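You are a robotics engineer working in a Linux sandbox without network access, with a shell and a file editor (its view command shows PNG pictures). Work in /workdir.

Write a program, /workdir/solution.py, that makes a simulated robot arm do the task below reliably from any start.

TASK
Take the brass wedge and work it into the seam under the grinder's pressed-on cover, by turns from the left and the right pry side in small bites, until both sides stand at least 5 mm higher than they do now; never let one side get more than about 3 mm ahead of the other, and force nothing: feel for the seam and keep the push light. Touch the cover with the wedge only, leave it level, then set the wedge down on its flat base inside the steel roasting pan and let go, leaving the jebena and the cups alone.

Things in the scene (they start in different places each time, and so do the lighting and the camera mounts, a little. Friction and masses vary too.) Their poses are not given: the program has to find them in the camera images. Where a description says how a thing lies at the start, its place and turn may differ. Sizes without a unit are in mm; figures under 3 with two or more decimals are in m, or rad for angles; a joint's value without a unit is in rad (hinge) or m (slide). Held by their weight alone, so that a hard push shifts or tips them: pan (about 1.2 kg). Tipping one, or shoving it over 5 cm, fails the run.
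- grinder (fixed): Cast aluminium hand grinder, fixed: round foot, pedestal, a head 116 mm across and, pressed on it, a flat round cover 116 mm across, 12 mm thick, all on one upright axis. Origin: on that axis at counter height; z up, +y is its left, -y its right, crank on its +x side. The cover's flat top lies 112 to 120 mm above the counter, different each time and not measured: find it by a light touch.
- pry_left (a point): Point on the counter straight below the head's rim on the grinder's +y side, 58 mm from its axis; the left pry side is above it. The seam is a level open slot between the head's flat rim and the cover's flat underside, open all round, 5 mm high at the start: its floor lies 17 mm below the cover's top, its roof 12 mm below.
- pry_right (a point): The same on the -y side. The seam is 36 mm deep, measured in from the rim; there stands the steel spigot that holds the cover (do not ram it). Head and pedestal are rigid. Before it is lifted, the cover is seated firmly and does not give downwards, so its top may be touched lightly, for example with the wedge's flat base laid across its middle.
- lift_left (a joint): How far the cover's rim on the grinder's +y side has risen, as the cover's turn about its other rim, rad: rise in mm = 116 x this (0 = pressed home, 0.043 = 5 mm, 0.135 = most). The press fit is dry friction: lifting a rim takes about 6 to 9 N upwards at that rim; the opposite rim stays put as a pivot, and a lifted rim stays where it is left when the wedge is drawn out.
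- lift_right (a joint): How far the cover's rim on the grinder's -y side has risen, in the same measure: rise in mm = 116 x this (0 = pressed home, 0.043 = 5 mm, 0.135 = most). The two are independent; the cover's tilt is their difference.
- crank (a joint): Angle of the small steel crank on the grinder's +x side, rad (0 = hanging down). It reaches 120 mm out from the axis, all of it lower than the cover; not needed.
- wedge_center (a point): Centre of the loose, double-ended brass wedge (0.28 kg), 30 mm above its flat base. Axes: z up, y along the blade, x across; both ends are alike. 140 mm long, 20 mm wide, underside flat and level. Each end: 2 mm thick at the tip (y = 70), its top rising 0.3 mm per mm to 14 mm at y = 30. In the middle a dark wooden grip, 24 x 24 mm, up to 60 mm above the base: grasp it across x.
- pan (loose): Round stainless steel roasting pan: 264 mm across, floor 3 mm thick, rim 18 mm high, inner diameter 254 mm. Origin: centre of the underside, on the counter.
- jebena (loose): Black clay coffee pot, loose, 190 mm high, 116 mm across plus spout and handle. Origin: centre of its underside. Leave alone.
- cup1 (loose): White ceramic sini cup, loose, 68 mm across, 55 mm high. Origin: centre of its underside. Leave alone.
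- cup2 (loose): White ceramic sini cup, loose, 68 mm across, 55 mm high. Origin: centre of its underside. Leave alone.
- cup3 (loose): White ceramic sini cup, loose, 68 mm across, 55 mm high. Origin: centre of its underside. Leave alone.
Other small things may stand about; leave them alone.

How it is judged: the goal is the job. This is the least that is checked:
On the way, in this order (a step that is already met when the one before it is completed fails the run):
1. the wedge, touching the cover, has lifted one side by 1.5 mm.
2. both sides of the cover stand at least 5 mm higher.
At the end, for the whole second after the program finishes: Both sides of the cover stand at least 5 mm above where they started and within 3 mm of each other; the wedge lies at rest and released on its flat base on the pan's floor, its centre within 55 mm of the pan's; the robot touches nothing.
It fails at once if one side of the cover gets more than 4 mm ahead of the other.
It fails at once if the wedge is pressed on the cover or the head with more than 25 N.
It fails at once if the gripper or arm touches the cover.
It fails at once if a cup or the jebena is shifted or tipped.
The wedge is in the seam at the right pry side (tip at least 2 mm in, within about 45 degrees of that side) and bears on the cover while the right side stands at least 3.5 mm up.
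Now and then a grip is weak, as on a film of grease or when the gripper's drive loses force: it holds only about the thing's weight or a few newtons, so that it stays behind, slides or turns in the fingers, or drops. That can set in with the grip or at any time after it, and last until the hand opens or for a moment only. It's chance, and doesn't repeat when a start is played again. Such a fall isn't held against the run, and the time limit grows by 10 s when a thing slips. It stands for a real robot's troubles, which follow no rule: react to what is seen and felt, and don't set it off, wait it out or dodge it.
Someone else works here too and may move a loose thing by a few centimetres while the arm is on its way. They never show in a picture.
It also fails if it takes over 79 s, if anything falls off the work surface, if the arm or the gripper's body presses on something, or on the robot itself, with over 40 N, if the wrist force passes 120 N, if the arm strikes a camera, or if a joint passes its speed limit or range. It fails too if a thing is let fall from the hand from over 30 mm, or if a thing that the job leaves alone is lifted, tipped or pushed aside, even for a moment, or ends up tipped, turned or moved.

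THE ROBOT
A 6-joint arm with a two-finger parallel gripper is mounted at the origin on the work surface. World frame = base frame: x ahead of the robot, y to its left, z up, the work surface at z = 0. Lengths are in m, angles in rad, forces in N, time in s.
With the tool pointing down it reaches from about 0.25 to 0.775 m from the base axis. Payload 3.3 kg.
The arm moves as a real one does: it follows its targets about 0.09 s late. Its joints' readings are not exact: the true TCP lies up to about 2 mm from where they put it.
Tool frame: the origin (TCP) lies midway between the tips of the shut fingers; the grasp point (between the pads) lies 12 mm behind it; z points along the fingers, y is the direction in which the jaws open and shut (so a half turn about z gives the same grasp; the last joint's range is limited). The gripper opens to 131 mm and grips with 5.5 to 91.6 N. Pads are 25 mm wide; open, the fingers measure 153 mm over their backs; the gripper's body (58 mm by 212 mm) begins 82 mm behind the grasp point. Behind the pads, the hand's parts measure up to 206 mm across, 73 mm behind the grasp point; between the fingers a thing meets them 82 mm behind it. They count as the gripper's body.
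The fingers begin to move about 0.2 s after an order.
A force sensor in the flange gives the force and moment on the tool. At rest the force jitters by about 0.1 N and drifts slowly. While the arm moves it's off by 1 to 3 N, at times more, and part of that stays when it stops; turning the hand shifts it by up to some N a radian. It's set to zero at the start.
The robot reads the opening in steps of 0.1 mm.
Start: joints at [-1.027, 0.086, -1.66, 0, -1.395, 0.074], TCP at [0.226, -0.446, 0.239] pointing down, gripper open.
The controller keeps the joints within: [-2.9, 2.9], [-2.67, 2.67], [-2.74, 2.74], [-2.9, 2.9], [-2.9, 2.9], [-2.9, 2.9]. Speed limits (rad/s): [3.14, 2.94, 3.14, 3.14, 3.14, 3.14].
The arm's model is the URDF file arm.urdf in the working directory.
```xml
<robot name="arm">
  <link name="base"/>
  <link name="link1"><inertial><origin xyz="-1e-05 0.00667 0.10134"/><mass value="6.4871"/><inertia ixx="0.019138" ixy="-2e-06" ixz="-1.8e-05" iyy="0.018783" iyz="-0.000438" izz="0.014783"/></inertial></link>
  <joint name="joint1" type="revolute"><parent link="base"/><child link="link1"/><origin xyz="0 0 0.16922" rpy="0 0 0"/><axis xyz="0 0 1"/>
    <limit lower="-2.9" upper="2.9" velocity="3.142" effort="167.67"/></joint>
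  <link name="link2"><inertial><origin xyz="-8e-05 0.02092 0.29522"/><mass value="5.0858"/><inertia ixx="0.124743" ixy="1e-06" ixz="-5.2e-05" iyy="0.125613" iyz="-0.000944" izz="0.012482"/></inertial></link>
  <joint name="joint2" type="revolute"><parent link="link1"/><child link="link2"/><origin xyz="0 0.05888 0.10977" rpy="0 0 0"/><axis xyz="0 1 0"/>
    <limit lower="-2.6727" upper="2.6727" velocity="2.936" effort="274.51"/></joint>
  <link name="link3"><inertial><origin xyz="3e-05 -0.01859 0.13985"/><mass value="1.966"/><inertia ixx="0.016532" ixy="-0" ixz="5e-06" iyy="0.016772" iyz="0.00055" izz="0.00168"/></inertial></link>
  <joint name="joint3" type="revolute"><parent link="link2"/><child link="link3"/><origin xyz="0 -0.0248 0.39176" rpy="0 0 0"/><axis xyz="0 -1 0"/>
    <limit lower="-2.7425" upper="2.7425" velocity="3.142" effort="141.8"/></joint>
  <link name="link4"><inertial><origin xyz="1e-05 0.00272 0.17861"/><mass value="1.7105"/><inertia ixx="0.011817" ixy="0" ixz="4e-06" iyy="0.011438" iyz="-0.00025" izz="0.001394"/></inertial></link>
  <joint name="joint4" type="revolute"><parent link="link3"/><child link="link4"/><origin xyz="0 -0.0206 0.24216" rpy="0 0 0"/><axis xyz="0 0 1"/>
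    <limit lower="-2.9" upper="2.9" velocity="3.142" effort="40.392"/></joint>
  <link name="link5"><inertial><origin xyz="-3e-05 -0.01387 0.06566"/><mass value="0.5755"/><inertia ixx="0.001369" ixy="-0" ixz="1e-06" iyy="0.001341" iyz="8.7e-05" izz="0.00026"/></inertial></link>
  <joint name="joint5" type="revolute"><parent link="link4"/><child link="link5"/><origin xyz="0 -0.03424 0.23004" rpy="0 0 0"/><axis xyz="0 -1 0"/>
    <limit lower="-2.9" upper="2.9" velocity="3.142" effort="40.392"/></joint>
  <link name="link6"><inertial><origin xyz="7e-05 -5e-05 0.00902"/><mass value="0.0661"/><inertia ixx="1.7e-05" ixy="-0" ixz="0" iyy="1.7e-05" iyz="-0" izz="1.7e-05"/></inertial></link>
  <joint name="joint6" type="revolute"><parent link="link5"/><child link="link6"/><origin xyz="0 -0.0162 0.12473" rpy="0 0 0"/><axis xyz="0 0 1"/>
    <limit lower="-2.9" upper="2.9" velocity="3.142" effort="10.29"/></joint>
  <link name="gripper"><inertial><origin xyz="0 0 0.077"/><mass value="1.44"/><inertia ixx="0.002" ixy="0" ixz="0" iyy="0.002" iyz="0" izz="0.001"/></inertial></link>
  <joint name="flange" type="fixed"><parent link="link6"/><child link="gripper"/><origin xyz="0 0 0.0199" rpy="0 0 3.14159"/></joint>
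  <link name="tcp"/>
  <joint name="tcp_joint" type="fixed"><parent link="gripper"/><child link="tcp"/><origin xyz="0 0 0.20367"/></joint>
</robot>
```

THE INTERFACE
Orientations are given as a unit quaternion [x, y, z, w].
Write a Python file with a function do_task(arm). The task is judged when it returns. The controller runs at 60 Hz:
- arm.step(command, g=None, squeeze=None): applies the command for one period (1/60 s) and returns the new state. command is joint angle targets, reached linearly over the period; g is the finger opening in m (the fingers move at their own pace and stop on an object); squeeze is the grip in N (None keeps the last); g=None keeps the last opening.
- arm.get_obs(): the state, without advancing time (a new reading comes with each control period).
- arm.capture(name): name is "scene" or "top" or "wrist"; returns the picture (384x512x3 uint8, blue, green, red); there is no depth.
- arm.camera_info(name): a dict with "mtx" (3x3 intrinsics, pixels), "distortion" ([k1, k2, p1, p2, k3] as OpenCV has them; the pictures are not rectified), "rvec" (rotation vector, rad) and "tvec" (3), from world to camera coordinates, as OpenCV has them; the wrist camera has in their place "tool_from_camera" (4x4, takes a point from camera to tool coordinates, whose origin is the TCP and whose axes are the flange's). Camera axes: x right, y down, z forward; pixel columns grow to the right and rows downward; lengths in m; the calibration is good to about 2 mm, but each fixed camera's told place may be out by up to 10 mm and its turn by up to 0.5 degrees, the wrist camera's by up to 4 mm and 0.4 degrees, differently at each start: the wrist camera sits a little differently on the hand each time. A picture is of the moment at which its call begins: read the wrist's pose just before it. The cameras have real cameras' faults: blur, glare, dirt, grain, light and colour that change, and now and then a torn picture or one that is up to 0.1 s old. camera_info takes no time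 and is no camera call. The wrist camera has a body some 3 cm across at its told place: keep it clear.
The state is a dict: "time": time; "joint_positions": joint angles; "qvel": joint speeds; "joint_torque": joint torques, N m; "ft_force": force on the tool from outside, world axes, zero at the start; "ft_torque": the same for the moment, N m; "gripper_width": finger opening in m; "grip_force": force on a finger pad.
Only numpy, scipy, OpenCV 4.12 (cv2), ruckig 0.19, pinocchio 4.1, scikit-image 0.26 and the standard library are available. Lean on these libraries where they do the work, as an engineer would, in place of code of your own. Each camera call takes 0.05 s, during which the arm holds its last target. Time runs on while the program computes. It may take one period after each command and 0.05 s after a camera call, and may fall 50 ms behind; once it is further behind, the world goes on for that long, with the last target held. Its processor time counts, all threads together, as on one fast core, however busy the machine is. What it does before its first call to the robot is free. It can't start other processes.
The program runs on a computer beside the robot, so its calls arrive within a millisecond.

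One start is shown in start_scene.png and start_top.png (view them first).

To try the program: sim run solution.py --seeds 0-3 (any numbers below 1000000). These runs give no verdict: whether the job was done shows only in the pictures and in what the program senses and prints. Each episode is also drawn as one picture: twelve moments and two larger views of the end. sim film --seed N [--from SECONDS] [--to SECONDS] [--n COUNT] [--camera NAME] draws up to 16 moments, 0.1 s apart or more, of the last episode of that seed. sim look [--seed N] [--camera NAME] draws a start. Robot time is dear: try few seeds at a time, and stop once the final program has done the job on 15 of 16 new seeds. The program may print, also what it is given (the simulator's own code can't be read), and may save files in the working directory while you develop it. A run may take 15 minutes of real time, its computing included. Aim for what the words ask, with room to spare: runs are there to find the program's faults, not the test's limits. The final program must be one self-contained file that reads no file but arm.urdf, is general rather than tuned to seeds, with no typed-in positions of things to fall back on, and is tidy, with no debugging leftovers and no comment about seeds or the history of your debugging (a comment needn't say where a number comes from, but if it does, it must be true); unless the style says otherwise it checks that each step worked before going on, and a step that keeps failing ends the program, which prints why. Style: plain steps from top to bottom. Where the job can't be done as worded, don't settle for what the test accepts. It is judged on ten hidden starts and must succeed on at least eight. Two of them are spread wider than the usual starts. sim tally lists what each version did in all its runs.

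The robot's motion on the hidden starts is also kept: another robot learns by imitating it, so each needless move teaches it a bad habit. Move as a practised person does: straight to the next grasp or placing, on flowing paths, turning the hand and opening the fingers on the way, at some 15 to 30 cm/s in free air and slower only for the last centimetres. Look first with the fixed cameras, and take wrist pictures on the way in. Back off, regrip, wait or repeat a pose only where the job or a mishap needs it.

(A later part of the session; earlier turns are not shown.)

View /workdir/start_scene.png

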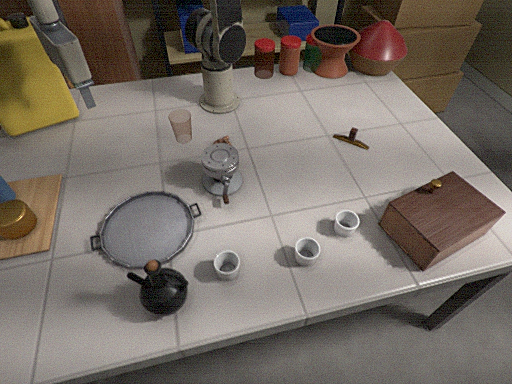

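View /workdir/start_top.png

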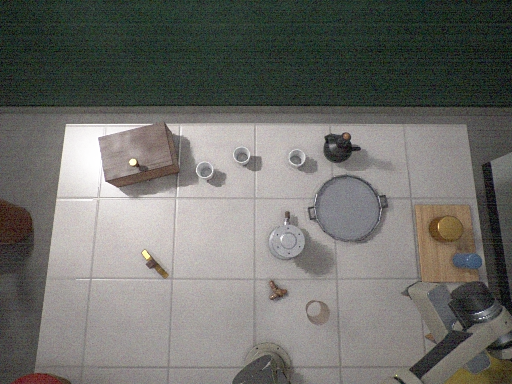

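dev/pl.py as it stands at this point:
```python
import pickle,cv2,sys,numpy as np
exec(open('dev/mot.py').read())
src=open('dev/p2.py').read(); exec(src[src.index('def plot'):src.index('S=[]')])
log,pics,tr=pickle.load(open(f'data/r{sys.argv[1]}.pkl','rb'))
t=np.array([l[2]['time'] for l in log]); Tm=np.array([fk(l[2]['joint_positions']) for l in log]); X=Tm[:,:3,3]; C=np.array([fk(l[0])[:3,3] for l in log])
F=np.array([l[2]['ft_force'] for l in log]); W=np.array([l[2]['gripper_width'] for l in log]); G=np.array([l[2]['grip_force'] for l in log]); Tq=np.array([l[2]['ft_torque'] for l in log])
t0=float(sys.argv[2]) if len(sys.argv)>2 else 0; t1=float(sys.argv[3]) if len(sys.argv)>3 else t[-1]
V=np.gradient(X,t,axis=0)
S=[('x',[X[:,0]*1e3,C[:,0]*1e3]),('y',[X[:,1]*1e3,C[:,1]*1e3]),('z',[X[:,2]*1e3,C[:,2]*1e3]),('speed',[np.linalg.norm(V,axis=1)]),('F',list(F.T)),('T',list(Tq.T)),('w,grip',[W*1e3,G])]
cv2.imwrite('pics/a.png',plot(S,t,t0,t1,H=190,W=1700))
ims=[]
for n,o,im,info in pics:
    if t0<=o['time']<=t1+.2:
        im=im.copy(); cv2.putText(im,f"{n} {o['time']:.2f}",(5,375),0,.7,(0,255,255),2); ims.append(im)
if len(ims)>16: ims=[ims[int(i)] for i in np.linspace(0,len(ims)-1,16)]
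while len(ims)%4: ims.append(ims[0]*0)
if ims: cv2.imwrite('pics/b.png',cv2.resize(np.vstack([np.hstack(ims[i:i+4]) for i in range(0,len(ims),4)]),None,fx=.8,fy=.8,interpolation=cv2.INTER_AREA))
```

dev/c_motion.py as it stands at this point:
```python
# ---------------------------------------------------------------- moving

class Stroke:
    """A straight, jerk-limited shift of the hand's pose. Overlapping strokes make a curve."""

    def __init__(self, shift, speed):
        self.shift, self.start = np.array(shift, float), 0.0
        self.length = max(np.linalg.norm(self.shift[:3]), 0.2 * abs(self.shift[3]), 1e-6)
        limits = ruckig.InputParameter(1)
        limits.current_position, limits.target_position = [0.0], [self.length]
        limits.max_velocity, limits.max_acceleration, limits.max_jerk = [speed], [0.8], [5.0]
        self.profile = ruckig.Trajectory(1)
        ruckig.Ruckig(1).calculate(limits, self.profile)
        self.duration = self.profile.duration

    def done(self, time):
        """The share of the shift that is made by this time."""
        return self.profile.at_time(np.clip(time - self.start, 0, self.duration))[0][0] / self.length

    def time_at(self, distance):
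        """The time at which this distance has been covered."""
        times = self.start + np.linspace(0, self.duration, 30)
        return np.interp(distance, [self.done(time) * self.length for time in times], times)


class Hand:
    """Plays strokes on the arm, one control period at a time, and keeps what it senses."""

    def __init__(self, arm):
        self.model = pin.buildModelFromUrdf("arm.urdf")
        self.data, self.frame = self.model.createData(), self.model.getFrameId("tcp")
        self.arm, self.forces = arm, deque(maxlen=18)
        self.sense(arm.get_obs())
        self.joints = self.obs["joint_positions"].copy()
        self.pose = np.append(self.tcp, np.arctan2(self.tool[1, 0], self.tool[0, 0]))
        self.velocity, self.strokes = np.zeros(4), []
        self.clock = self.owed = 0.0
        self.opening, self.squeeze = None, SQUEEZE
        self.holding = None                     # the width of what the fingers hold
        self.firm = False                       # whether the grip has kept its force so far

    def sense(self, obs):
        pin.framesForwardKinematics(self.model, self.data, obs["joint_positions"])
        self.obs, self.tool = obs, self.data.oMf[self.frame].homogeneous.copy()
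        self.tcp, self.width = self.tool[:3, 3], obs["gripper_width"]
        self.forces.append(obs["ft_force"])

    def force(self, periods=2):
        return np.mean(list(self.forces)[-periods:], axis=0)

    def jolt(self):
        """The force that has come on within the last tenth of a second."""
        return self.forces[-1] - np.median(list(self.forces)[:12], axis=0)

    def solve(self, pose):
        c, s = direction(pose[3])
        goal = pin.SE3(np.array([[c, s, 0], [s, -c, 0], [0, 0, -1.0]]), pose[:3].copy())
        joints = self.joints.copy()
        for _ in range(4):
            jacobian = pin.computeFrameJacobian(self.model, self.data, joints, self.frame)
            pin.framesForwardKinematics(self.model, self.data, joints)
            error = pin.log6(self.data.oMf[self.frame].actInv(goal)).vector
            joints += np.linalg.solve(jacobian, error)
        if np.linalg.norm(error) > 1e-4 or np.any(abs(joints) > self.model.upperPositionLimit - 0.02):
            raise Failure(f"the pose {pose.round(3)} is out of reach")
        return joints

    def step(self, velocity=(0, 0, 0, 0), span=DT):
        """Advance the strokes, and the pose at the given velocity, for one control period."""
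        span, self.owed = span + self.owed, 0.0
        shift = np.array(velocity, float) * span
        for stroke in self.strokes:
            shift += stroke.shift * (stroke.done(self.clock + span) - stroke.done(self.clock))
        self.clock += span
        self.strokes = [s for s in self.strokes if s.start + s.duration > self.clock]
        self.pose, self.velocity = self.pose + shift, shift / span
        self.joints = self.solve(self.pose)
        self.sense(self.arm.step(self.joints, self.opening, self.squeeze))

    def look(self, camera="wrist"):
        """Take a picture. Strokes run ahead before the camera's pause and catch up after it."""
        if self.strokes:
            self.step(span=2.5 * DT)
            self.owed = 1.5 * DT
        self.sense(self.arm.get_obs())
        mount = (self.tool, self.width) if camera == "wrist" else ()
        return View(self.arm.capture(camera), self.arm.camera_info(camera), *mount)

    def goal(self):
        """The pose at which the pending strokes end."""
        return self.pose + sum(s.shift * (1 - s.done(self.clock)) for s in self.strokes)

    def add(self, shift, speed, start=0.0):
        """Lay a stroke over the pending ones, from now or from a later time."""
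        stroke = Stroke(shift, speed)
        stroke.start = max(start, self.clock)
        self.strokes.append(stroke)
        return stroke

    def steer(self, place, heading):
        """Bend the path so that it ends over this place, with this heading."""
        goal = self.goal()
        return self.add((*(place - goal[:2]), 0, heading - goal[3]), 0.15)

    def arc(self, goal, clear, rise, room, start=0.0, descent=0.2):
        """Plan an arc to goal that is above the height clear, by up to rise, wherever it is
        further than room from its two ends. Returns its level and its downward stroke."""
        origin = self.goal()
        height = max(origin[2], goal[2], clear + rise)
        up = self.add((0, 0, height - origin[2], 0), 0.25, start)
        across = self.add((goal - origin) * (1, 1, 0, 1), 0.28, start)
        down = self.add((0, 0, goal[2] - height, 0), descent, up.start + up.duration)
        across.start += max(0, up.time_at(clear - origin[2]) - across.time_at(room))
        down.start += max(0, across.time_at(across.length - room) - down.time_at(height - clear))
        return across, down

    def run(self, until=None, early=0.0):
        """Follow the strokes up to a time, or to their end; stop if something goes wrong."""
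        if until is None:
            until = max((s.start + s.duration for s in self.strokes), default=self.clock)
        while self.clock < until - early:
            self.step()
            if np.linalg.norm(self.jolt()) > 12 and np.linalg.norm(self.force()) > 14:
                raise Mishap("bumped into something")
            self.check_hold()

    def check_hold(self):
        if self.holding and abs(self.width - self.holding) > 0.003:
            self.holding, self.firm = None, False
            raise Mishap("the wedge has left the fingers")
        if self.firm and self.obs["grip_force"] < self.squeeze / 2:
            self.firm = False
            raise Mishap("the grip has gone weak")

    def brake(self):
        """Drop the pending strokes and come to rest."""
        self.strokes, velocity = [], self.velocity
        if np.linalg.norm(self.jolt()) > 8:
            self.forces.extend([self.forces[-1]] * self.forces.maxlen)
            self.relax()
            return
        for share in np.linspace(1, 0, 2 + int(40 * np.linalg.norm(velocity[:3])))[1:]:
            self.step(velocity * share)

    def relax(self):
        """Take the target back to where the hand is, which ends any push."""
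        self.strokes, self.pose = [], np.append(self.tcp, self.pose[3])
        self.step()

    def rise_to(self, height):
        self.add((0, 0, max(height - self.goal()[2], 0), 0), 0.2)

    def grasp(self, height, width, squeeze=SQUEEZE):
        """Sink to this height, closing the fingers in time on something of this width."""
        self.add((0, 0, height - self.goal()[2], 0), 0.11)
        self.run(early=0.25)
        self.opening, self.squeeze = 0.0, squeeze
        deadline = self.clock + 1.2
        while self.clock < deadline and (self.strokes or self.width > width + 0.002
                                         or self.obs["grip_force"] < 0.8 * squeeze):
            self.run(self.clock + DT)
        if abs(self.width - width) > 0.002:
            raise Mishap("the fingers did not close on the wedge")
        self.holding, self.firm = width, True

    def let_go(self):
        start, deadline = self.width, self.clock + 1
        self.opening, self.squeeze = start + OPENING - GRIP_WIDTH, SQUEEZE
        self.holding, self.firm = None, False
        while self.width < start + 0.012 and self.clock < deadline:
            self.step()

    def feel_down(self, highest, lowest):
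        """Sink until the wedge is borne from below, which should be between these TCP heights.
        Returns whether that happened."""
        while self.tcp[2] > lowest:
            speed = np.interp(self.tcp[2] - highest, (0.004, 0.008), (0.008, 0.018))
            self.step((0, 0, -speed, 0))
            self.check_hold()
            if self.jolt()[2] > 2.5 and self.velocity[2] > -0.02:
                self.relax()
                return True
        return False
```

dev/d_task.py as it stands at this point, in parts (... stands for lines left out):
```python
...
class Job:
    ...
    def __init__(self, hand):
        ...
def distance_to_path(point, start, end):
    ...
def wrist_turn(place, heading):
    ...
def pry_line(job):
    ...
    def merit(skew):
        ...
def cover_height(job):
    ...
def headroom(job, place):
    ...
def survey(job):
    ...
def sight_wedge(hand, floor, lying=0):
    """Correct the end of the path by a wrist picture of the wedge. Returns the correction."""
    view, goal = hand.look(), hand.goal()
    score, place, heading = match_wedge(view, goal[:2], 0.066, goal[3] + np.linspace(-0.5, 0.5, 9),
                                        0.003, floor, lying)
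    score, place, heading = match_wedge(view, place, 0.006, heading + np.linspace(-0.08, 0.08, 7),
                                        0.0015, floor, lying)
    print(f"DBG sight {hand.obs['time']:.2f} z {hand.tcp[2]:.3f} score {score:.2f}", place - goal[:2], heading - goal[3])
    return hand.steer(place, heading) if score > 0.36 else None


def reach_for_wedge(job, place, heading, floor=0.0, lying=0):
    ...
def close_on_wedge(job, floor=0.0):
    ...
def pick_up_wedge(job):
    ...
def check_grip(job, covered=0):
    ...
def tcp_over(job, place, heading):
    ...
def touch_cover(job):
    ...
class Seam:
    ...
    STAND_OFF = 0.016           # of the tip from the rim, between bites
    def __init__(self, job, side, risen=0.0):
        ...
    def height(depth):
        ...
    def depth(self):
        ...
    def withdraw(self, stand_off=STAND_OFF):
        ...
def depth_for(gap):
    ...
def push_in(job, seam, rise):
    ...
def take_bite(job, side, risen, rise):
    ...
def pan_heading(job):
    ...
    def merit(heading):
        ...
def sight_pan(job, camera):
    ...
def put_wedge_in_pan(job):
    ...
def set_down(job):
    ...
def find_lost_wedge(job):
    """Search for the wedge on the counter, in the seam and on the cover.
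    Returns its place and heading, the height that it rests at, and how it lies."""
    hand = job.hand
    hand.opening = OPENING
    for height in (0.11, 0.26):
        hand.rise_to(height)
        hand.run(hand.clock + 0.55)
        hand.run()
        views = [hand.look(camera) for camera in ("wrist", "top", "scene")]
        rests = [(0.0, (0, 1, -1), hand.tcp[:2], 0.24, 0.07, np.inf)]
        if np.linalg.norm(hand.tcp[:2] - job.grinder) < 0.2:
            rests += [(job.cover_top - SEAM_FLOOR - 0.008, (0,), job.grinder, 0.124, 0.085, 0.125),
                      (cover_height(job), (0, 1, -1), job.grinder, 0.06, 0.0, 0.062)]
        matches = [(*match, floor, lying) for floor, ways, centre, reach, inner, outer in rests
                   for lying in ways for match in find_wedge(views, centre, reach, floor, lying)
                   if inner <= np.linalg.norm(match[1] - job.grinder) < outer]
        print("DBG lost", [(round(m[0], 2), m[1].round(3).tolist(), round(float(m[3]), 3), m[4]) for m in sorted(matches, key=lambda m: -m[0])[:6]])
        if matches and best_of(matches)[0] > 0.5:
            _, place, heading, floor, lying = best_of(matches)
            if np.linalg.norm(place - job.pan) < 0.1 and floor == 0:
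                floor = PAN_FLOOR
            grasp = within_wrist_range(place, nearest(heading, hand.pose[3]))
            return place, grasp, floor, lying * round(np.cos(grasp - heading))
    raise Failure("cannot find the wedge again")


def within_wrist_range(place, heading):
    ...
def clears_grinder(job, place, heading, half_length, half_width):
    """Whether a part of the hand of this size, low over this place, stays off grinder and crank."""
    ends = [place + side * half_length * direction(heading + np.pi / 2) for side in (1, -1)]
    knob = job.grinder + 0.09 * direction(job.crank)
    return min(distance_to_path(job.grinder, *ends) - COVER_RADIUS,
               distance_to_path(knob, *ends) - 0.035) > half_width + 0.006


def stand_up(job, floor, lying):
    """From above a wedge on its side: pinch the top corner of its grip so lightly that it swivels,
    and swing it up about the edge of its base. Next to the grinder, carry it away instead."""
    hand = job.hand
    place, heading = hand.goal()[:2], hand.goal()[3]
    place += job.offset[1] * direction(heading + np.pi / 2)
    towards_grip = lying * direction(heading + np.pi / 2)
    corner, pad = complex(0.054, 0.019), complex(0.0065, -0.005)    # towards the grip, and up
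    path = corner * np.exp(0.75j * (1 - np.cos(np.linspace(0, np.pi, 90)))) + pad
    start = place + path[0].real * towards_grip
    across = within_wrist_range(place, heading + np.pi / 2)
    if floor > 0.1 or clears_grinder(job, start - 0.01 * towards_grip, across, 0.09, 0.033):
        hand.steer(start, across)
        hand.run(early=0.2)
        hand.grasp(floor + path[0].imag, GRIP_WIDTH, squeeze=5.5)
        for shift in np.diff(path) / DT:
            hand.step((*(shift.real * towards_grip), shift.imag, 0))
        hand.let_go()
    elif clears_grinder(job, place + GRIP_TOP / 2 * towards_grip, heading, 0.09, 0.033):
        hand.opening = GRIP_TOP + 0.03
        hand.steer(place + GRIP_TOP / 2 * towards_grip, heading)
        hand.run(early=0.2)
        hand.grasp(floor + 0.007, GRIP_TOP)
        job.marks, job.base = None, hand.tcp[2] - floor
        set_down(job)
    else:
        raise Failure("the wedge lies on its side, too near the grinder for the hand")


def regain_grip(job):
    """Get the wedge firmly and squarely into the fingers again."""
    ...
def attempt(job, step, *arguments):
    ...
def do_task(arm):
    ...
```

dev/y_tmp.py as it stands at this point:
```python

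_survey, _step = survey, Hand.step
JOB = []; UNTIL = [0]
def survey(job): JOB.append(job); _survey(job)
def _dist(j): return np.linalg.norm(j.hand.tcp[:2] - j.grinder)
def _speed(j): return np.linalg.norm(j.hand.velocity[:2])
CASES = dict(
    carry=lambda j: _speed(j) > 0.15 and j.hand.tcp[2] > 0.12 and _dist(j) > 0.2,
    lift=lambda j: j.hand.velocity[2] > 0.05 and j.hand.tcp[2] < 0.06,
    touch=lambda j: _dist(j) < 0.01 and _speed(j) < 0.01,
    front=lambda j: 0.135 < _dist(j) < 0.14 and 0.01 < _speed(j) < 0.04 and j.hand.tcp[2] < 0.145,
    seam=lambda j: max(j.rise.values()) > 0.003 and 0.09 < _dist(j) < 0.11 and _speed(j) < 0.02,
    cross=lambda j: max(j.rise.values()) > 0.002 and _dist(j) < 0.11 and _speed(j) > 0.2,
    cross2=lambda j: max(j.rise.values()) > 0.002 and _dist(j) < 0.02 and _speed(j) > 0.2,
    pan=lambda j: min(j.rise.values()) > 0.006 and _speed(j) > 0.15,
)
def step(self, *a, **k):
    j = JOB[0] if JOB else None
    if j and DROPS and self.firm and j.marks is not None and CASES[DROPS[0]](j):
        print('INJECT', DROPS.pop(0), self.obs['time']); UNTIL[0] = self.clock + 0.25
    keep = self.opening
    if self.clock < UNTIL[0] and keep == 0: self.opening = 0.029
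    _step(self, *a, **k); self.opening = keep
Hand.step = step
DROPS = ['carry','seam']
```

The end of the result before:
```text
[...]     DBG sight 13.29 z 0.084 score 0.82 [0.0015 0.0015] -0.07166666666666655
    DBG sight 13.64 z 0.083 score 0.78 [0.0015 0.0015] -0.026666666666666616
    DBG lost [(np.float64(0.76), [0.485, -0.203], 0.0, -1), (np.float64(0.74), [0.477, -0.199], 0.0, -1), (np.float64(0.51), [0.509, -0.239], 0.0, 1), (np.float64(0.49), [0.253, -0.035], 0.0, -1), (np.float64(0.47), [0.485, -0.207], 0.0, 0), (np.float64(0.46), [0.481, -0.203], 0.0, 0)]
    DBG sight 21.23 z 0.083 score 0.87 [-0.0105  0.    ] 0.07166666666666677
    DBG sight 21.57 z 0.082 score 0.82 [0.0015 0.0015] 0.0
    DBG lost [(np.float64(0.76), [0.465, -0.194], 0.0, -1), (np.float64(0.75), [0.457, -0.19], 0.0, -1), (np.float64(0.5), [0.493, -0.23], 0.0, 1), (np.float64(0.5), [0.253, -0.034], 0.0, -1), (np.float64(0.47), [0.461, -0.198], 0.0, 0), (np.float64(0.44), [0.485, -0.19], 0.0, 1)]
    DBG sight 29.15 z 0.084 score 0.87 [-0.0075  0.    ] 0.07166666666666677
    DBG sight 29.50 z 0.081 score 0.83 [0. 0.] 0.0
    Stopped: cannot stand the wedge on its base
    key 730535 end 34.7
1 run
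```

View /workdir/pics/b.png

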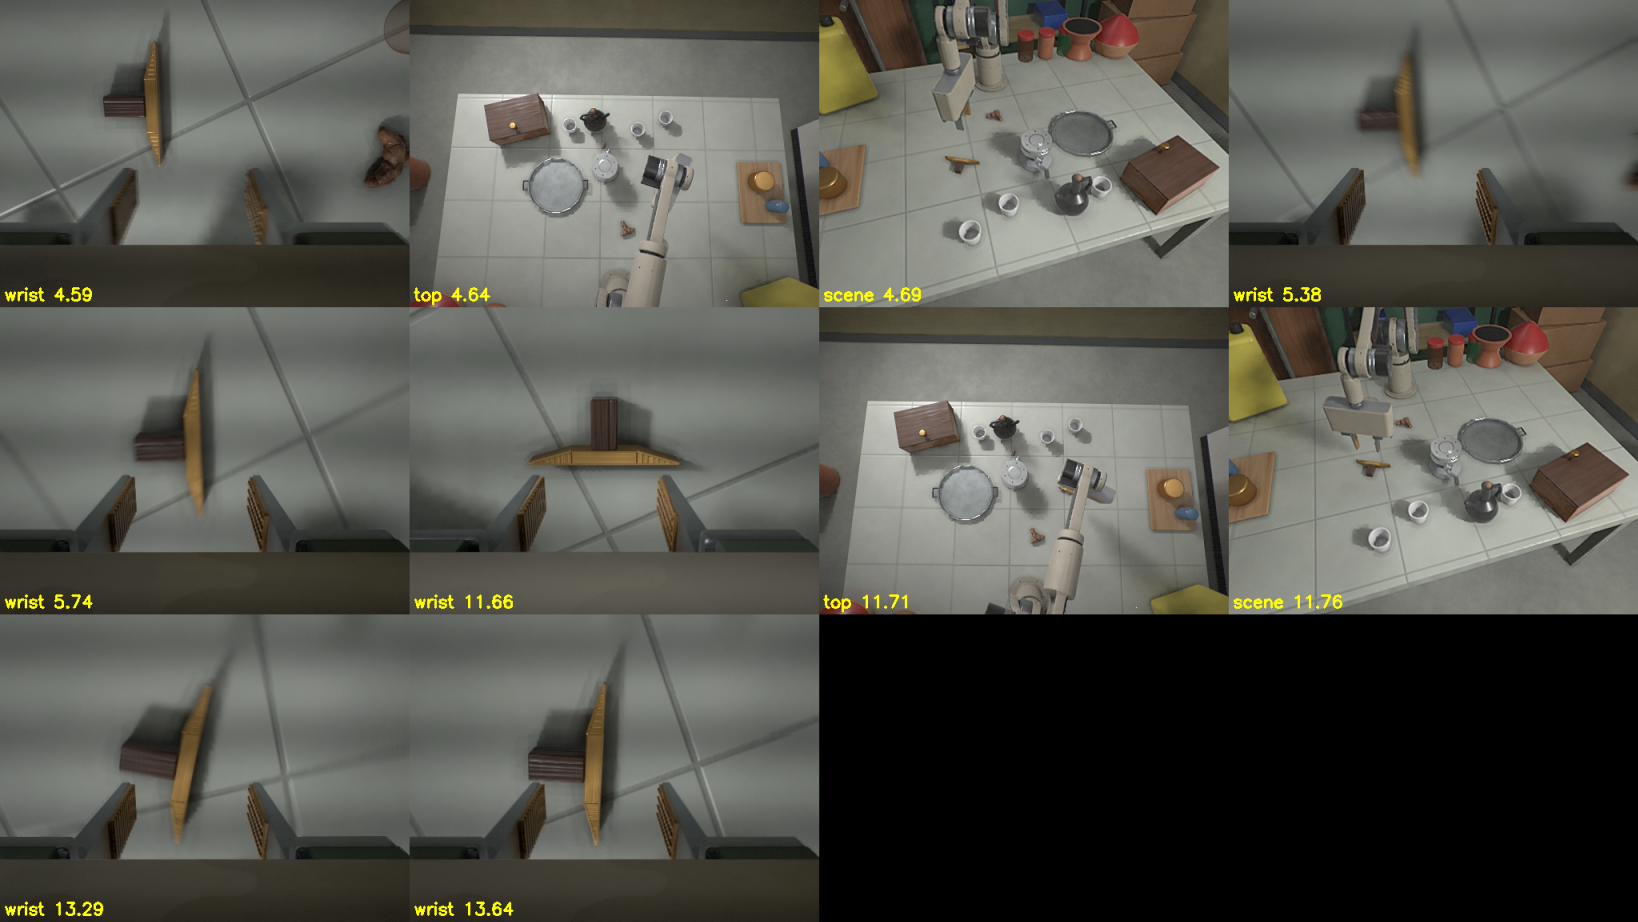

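```bash
cd /workdir; python dev/pl.py 12 6.5 11.5; sim film --seed 12 --from 8.2 --to 11.2 --n 12 --camera wrist
```

View /workdir/pics/a.png

```text
picture: /workdir/pics/part_0_12.png
```

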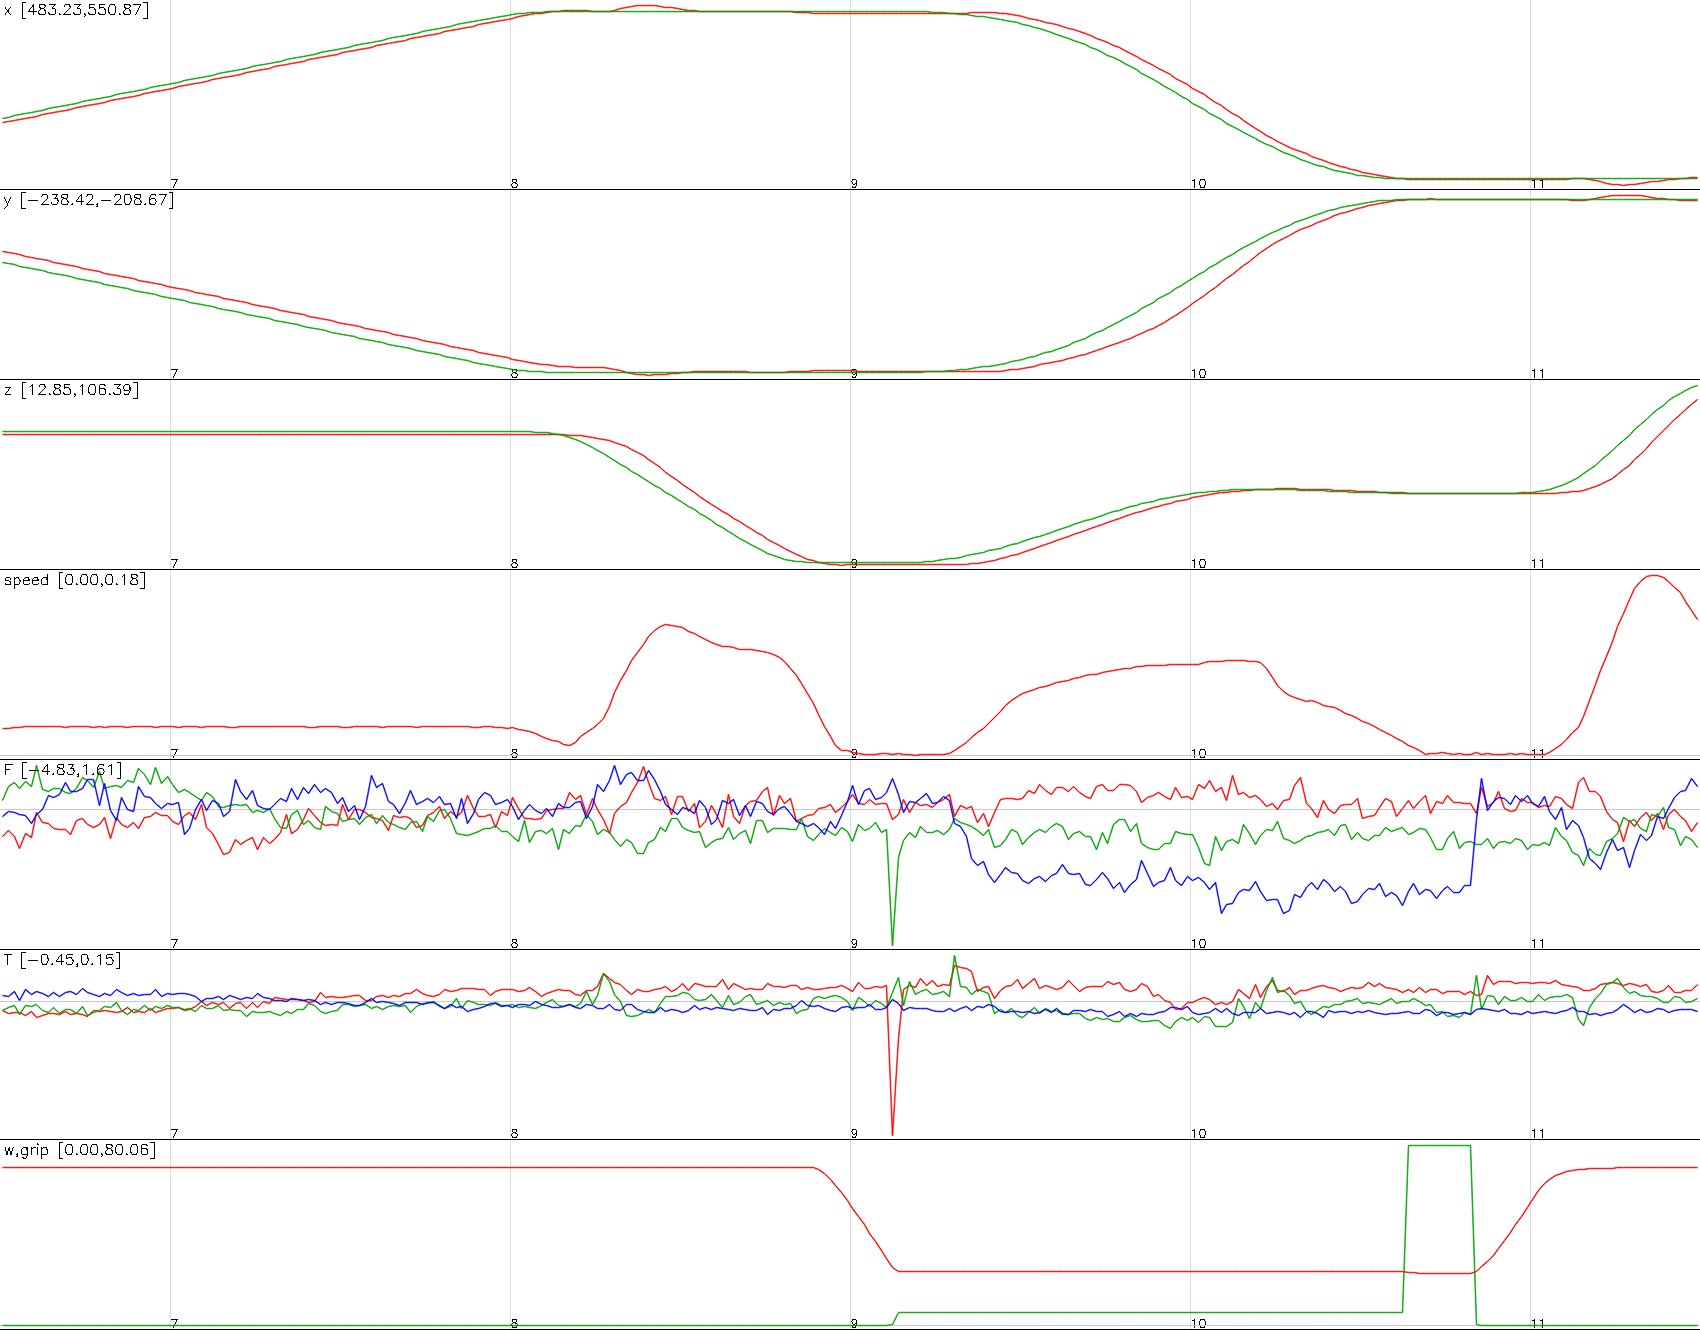

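View /workdir/pics/part_0_12.png

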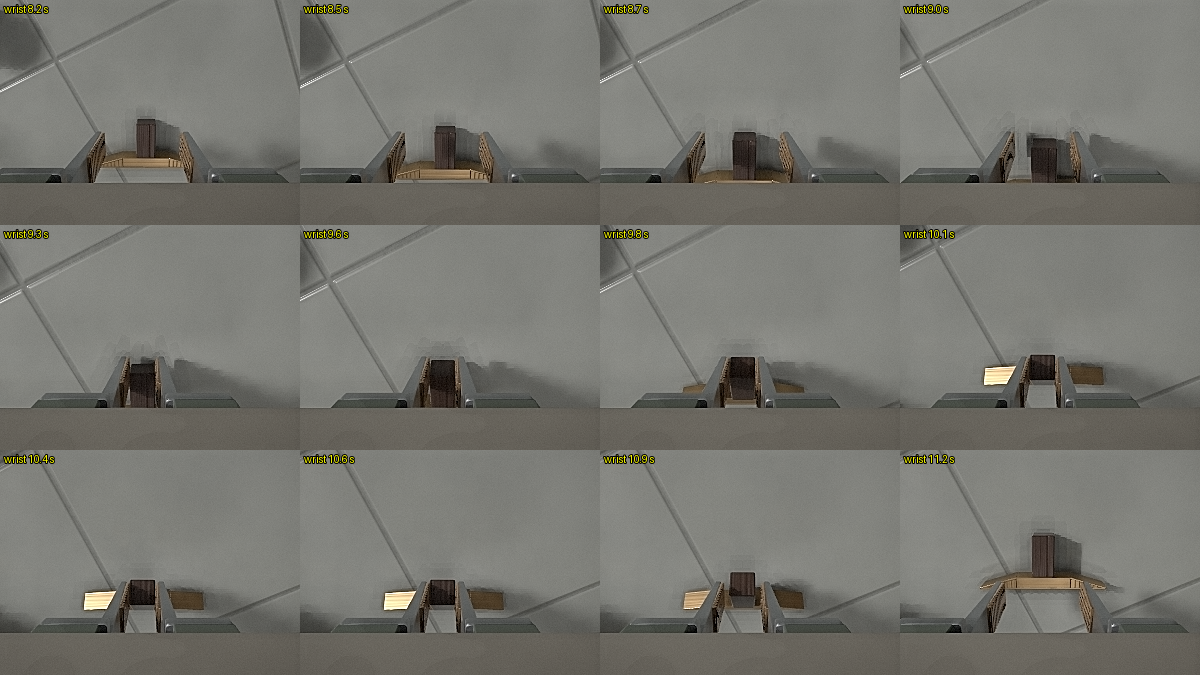

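```bash
cd /workdir; python - <<'E'
def sub(a,b,new):
    global s
    i=s.index(a); j=s.index(b,i) if b else len(s); s=s[:i]+new+s[j:]
def rep(a,b):
    global s
    assert a in s,a
    s=s.replace(a,b)
s=open('dev/c_motion.py').read()
rep("self.opening, self.squeeze = start + OPENING - GRIP_WIDTH, SQUEEZE","self.opening = start + OPENING - GRIP_WIDTH")
rep("heading - goal[3]), 0.15)","heading - goal[3]), 0.25)")
open('dev/c_motion.py','w').write(s)
s=open('dev/d_task.py').read()
sub("    corner, pad =","    start = place",'''    # The TCP's path, as towards_grip + i up: a shrinking arc keeps the base's edge on the ground.
    swing = (1 - np.cos(np.linspace(0, np.pi, 100))) / 2
    path = (0.054 + 0.019j) * (1 - 0.2 * swing) * np.exp(1.7j * swing) + (0.0065 - 0.005j)
''')
rep("hand.tcp[:2], 0.24,","hand.tcp[:2], 0.18,")
rep("if score > 0.36 else None","if score > (0.6 if lying else 0.36) else None")
rep("[(round(m[0], 2), m[1]","[(round(float(m[0]), 2), m[1]")
open('dev/d_task.py','w').write(s)
E
source dev/run.fn; run 12 "['carry','seam']"
```

```text
seed 12: ran (35.82 s, 0.6 s of it while the program computed)
  peaks (forces smoothed over 0.04 s; joint_speed as a share of its limit): {'wrist_N': 5.15, 'joint_speed': 0.51}
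  printed:
    DBG sight 1.47 z 0.176 score 0.87 [0.0015 0.0105] -0.02666666666666684
    DBG sight 1.82 z 0.116 score 0.91 [-0.006 -0.003] 0.0
    DBG grasp 2.87 [ 83.7002 162.3182 277.0632] [ 0.0329  0.0018 -0.0008]
    INJECT carry 3.6167
    3.8 s, touch_cover: the grip has gone weak
    4.0 s, touch_cover: the wedge has left the fingers
    DBG lost [(0.71, [0.505, -0.214], 0.0, -1), (0.71, [0.497, -0.214], 0.0, -1), (0.57, [0.285, -0.002], 0.0, -1), (0.51, [0.289, -0.034], 0.0, 1), (0.5, [0.505, -0.214], 0.0, 0), (0.5, [0.529, -0.25], 0.0, 1)]
    DBG sight 5.38 z 0.172 score 0.82 [-0.0075  0.003 ] -0.05333333333333323
    DBG sight 5.73 z 0.115 score 0.82 [-0.0015 -0.0015] 0.0
    DBG lost [(0.75, [0.45, -0.191], 0.0, -1), (0.75, [0.442, -0.191], 0.0, -1), (0.75, [0.446, -0.179], 0.0, -1), (0.53, [0.478, -0.223], 0.0, 1), (0.48, [0.454, -0.191], 0.0, 0), (0.48, [0.454, -0.183], 0.0, 0)]
    DBG sight 13.23 z 0.177 score 0.86 [-0.0075  0.003 ] -0.05333333333333323
    DBG sight 13.77 z 0.117 score 0.83 [ 0.     -0.0015] 0.0
    DBG lost [(0.73, [0.397, -0.168], 0.0, -1), (0.73, [0.385, -0.168], 0.0, -1), (0.51, [0.425, -0.204], 0.0, 1), (0.5, [0.253, -0.032], 0.0, -1), (0.49, [0.429, -0.164], 0.0, 1), (0.48, [0.401, -0.168], 0.0, 0)]
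    DBG sight 21.27 z 0.177 score 0.86 [-0.0075  0.003 ] -0.05333333333333323
    DBG sight 21.81 z 0.116 score 0.81 [ 0.     -0.0015] 0.0
    DBG lost [(0.69, [0.347, -0.144], 0.0, -1), (0.68, [0.331, -0.144], 0.0, -1), (0.51, [0.371, -0.18], 0.0, 1), (0.5, [0.251, -0.032], 0.0, -1), (0.46, [0.371, -0.14], 0.0, 1), (0.46, [0.287, -0.036], 0.0, 1)]
    DBG sight 29.27 z 0.177 score 0.85 [-0.012  0.003] -0.07166666666666677
    DBG sight 29.81 z 0.116 score 0.83 [ 0.     -0.0015] 0.026666666666666616
    Stopped: cannot stand the wedge on its base
    key 730535 end 34.4583
1 run
```

```bash
cd /workdir; python dev/pl.py 12 7.5 11.2; sim film --seed 12 --from 8.4 --to 10.8 --n 16 --camera wrist
```

View /workdir/pics/a.png

```bash
cd /workdir; cp $(ls -t pics/part_* | head -1) pics/d.png
```

View /workdir/pics/d.png

```text
picture: /workdir/pics/part_1_12.png
```

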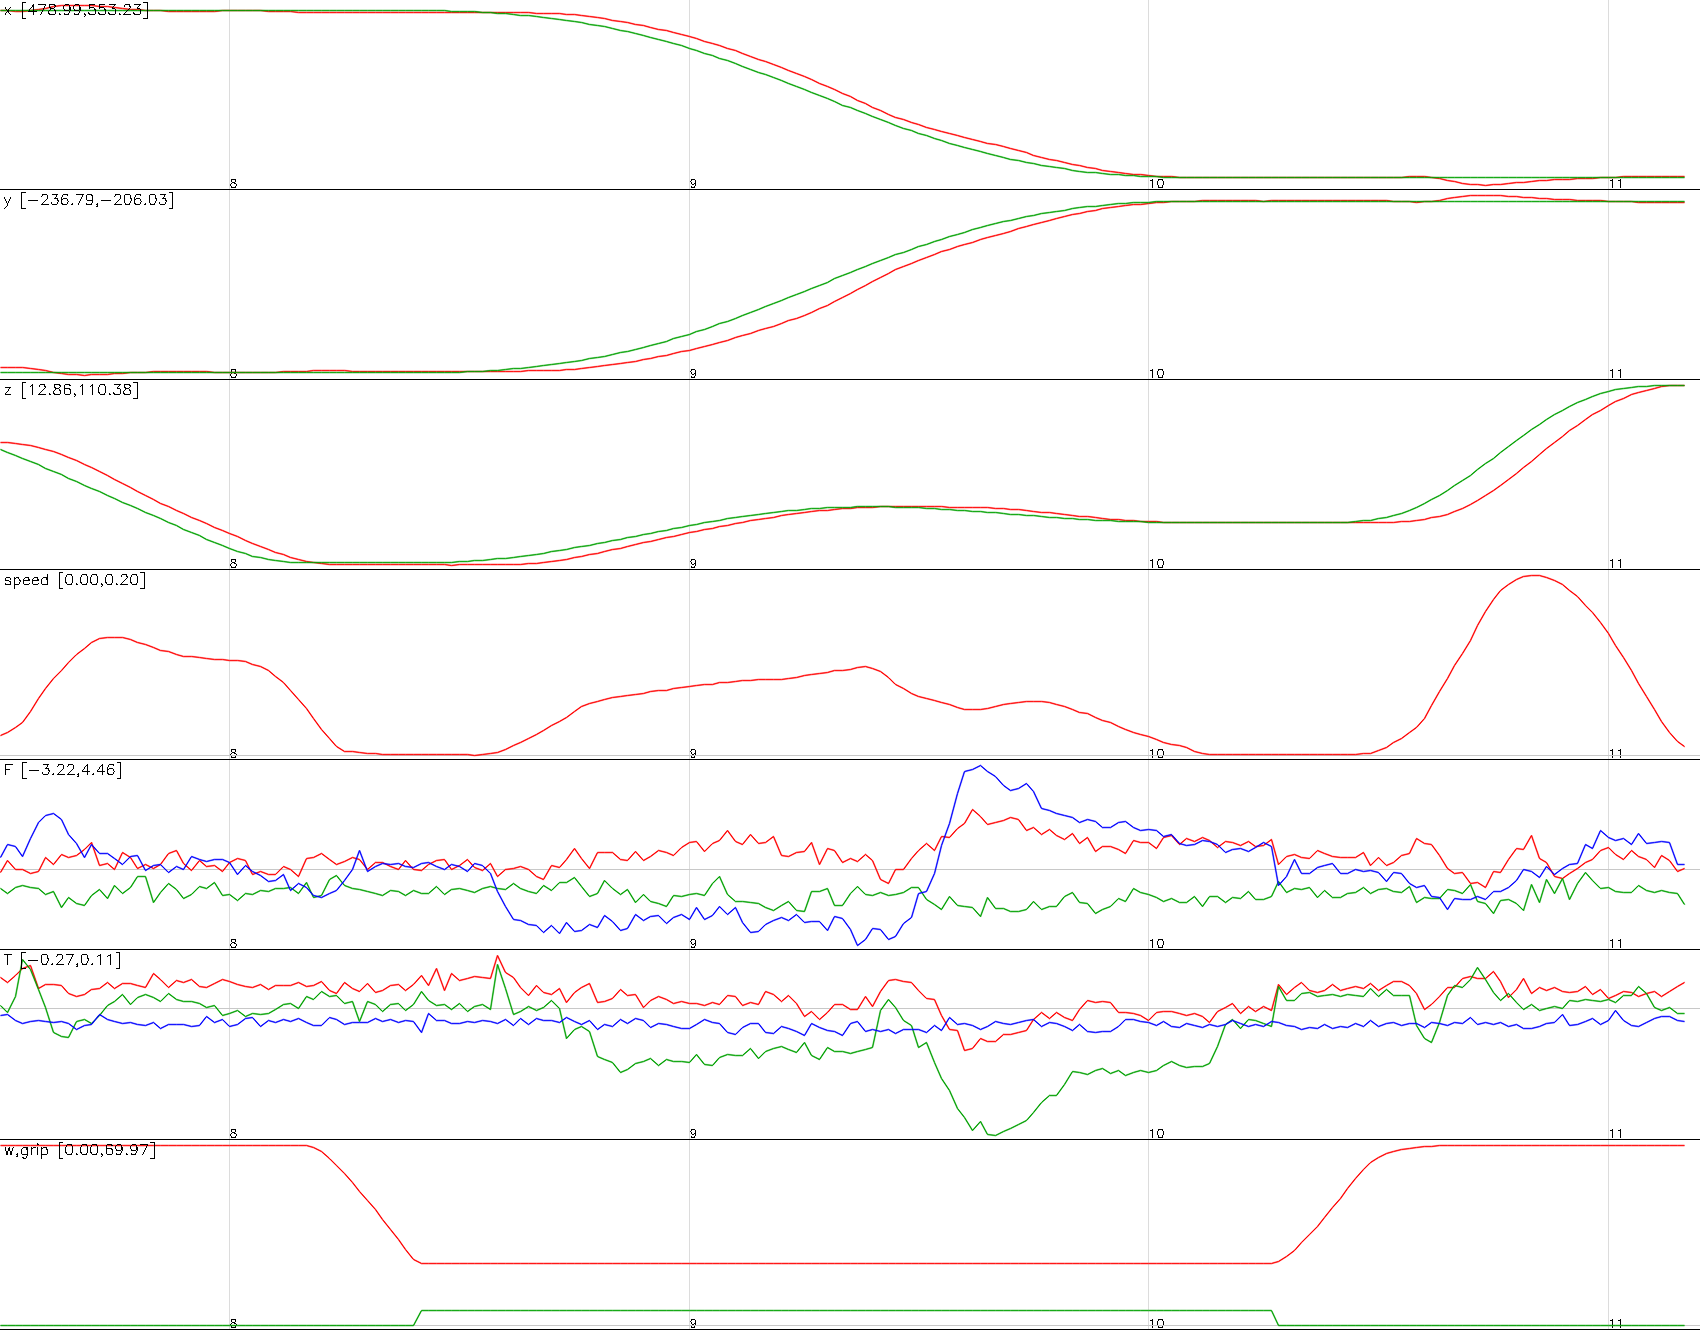

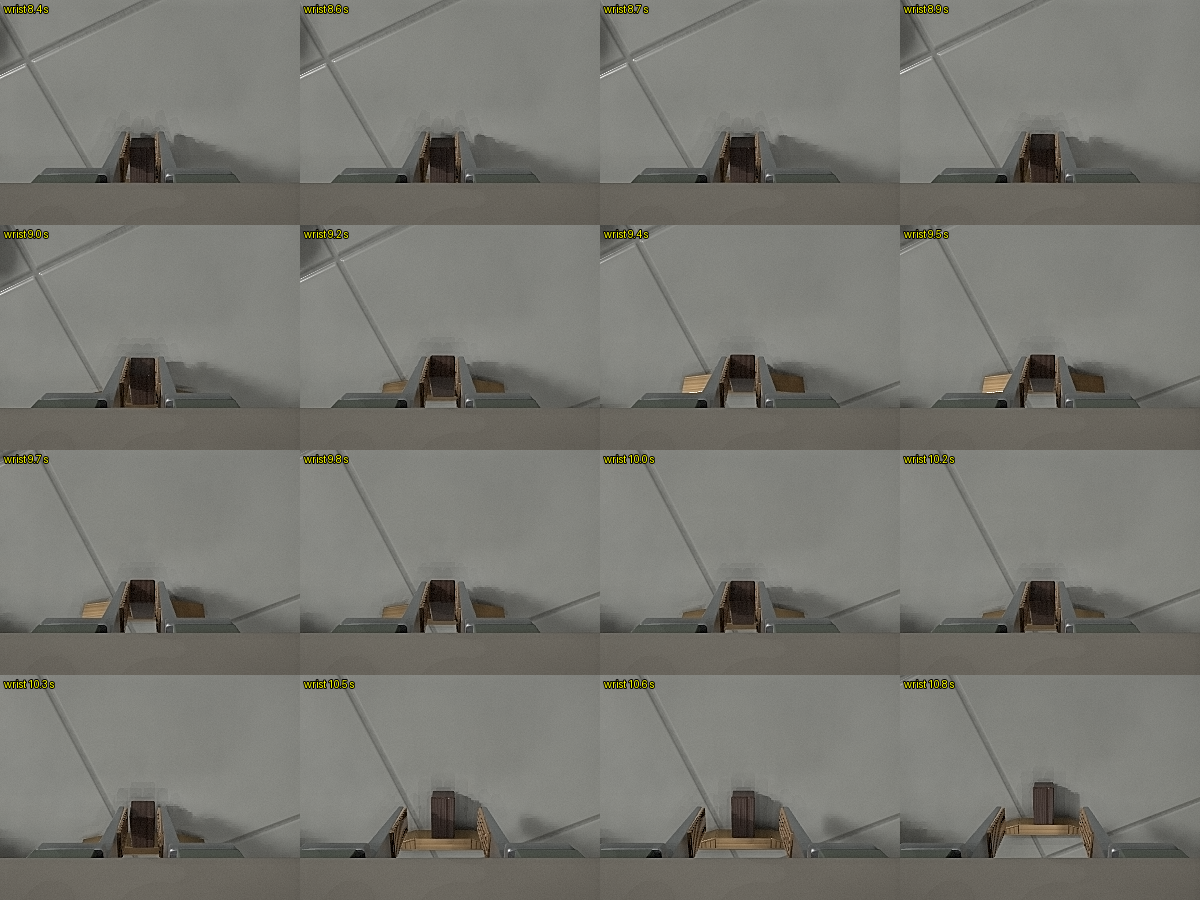

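```bash
cd /workdir; python - <<'E'
def sub(a,b,new):
    global s
    i=s.index(a); j=s.index(b,i) if b else len(s); s=s[:i]+new+s[j:]
def rep(a,b):
    global s
    assert a in s,a
    s=s.replace(a,b)
s=open('dev/c_motion.py').read()
rep("        self.velocity, self.strokes = np.zeros(4), []\n","        self.lean = 0.0                         # about the jaws' axis, away from straight down\n        self.velocity, self.strokes = np.zeros(4), []\n")
sub("        c, s = direction(pose[3])","        joints = self.joints.copy()","        goal = pin.SE3(pin.rpy.rpyToMatrix(np.pi, -self.lean, pose[3]), pose[:3].copy())\n")
rep("    def grasp(self",'''    def lean_to(self, angle):
        start = self.lean
        for share in (1 - np.cos(np.linspace(0, np.pi, 70))) / 2:
            self.lean = start + share * (angle - start)
            self.step()

    def grasp(self''')
open('dev/c_motion.py','w').write(s)
s=open('dev/d_task.py').read()
sub("def stand_up","    elif clears_grinder",'''def stand_up(job, floor, lying):
    """From above a wedge on its side: lift it by the top corner of its grip, pinched so lightly
    that it swings most of the way upright, and lean the hand for the rest.
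    If the grinder leaves no room for that, carry the wedge to a free spot instead."""
    hand = job.hand
    place, heading = hand.goal()[:2], hand.goal()[3]
    place += job.offset[1] * direction(heading + np.pi / 2)
    towards_grip = lying * direction(heading + np.pi / 2)
    corner = place + GRIP_TOP * towards_grip
    across = nearest(heading + np.pi / 2, wrist_turn(place, 0))
    if floor > 0.1 or all(clears_grinder(job, spot, across, 0.09, 0.033)
                          for spot in (corner, place, place - 0.05 * towards_grip)):
        hand.steer(corner, across)
        hand.run(early=0.2)
        hand.grasp(floor + 0.014, GRIP_WIDTH, squeeze=5.5)
        hand.firm = False
        hand.add((*(-0.045 * towards_grip), 0.05, 0), 0.08)
        hand.run()
        hand.squeeze = SQUEEZE
        try:
            hand.lean_to(0.5 * towards_grip @ direction(across))
            hand.feel_down(floor + 0.054, floor + 0.04)
            hand.let_go()
        finally:
            hand.lean_to(0.0)
''')
rep("0.5 * towards_grip @ direction(across)","0.5 * (towards_grip @ direction(across))")
open('dev/d_task.py','w').write(s)
E
python - <<'E'
import pinocchio as pin, numpy as np
print(pin.rpy.rpyToMatrix(np.pi,-0.5,0.0).round(2), pin.rpy.rpyToMatrix(np.pi,0,0.3).round(2))
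E
source dev/run.fn; sed -i 's/        for _ in range(4):\n            place, heading, floor, lying/XX/' dev/d_task.py; run 12 "['carry','seam']"
```

```text
[[ 0.88 -0.    0.48]
 [ 0.   -1.   -0.  ]
 [ 0.48  0.   -0.88]] [[ 0.96  0.3   0.  ]
 [ 0.3  -0.96 -0.  ]
 [ 0.    0.   -1.  ]]
seed 12: ran (74.95 s, 0.88 s of it while the program computed)
  peaks (forces smoothed over 0.04 s; joint_speed as a share of its limit): {'wrist_N': 10.44, 'joint_speed': 0.54}
  printed:
    DBG sight 1.48 z 0.176 score 0.83 [0.     0.0105] -0.05333333333333323
    DBG sight 1.82 z 0.116 score 0.90 [-0.0045 -0.0015] 0.02666666666666684
    DBG grasp 2.88 [ 81.4002 160.3182 274.7632] [ 0.033   0.003  -0.0008]
    INJECT carry 3.625
    3.8 s, touch_cover: the grip has gone weak
    4.0 s, touch_cover: the wedge has left the fingers
    DBG lost [(0.71, [0.505, -0.221], 0.0, -1), (0.7, [0.513, -0.221], 0.0, -1), (0.56, [0.285, -0.005], 0.0, -1), (0.51, [0.285, -0.037], 0.0, 1), (0.5, [0.537, -0.257], 0.0, 1), (0.49, [0.513, -0.221], 0.0, 0)]
    DBG sight 5.38 z 0.174 score 0.83 [ 0. -0.] 0.05333333333333323
    DBG sight 5.75 z 0.114 score 0.81 [-0.003  -0.0015] 0.0
    DBG lost [(0.77, [0.52, -0.225], 0.0, 0), (0.77, [0.512, -0.225], 0.0, 0), (0.63, [0.52, -0.229], 0.0, 1), (0.63, [0.528, -0.237], 0.0, 1), (0.47, [0.496, -0.217], 0.0, -1), (0.46, [0.508, -0.221], 0.0, -1)]
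    DBG sight 15.52 z 0.084 score 0.91 [-0.009  0.   ] 0.05333333333333323
    DBG sight 15.87 z 0.081 score 0.92 [-0.0015  0.    ] 0.0
    DBG grasp 16.92 [ 86.7018 166.02   281.2653] [ 0.0329  0.0002 -0.0003]
    DBG touch 20.55 top 0.1176 [-0.0008 -0.0046] 0.9210740842027845 1.0129154440257637
    INJECT seam 28.8333
    29.1 s, take_bite: the grip has gone weak
    29.1 s, take_bite: the wedge has left the fingers
    DBG lost [(0.55, [0.627, 0.202], 0.0, -1), (0.54, [0.619, 0.21], 0.0, -1), (0.47, [0.627, 0.206], 0.0, 0), (0.41, [0.655, 0.17], 0.0, 1), (0.39, [0.659, 0.182], 0.0, 0), (0.32, [0.643, 0.214], 0.0, 1)]
    DBG sight 30.79 z 0.181 score 0.78 [-0.0045  0.0075] 0.0
    DBG sight 31.32 z 0.115 score 0.82 [-0.006  -0.0045] 0.026666666666666616
    DBG pan top 32.86 0.33 [0.002 0.   ]
    DBG lost [(0.8, [0.452, 0.324], 0.0, -1), (0.8, [0.46, 0.316], 0.0, -1), (0.79, [0.452, 0.328], 0.0, -1), (0.52, [0.464, 0.32], 0.0, 0), (0.51, [0.46, 0.32], 0.0, 0), (0.51, [0.46, 0.324], 0.0, 0)]
    DBG sight 41.18 z 0.178 score 0.89 [-0.003 -0.003] 0.026666666666666616
    DBG sight 41.70 z 0.119 score 0.88 [0.0015 0.0015] 0.0
    DBG lost [(0.73, [0.473, 0.314], 0.0, 0), (0.72, [0.461, 0.322], 0.0, 0), (0.64, [0.469, 0.318], 0.0, 1), (0.64, [0.485, 0.318], 0.0, 1), (0.48, [0.473, 0.314], 0.0, -1), (0.44, [0.441, 0.31], 0.0, -1)]
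    DBG sight 51.42 z 0.087 score 0.91 [-0.0135  0.006 ] 0.026666666666666616
    DBG sight 51.77 z 0.084 score 0.92 [0. 0.] 0.0
    DBG grasp 52.83 [ 85.5018 165.42   279.2653] [ 0.0329  0.0008 -0.0003]
    DBG pan top 70.36 0.38 [-0.002 -0.002]
    DBG pan wrist 71.28 0.38 [-0.006  0.002]
    DBG pan wrist 73.39 0.39 [ 0.002 -0.002]
    DBG final 0.9317460656166077 [0.0041 0.0003]
    key 730535 end 73.4917
1 run
```

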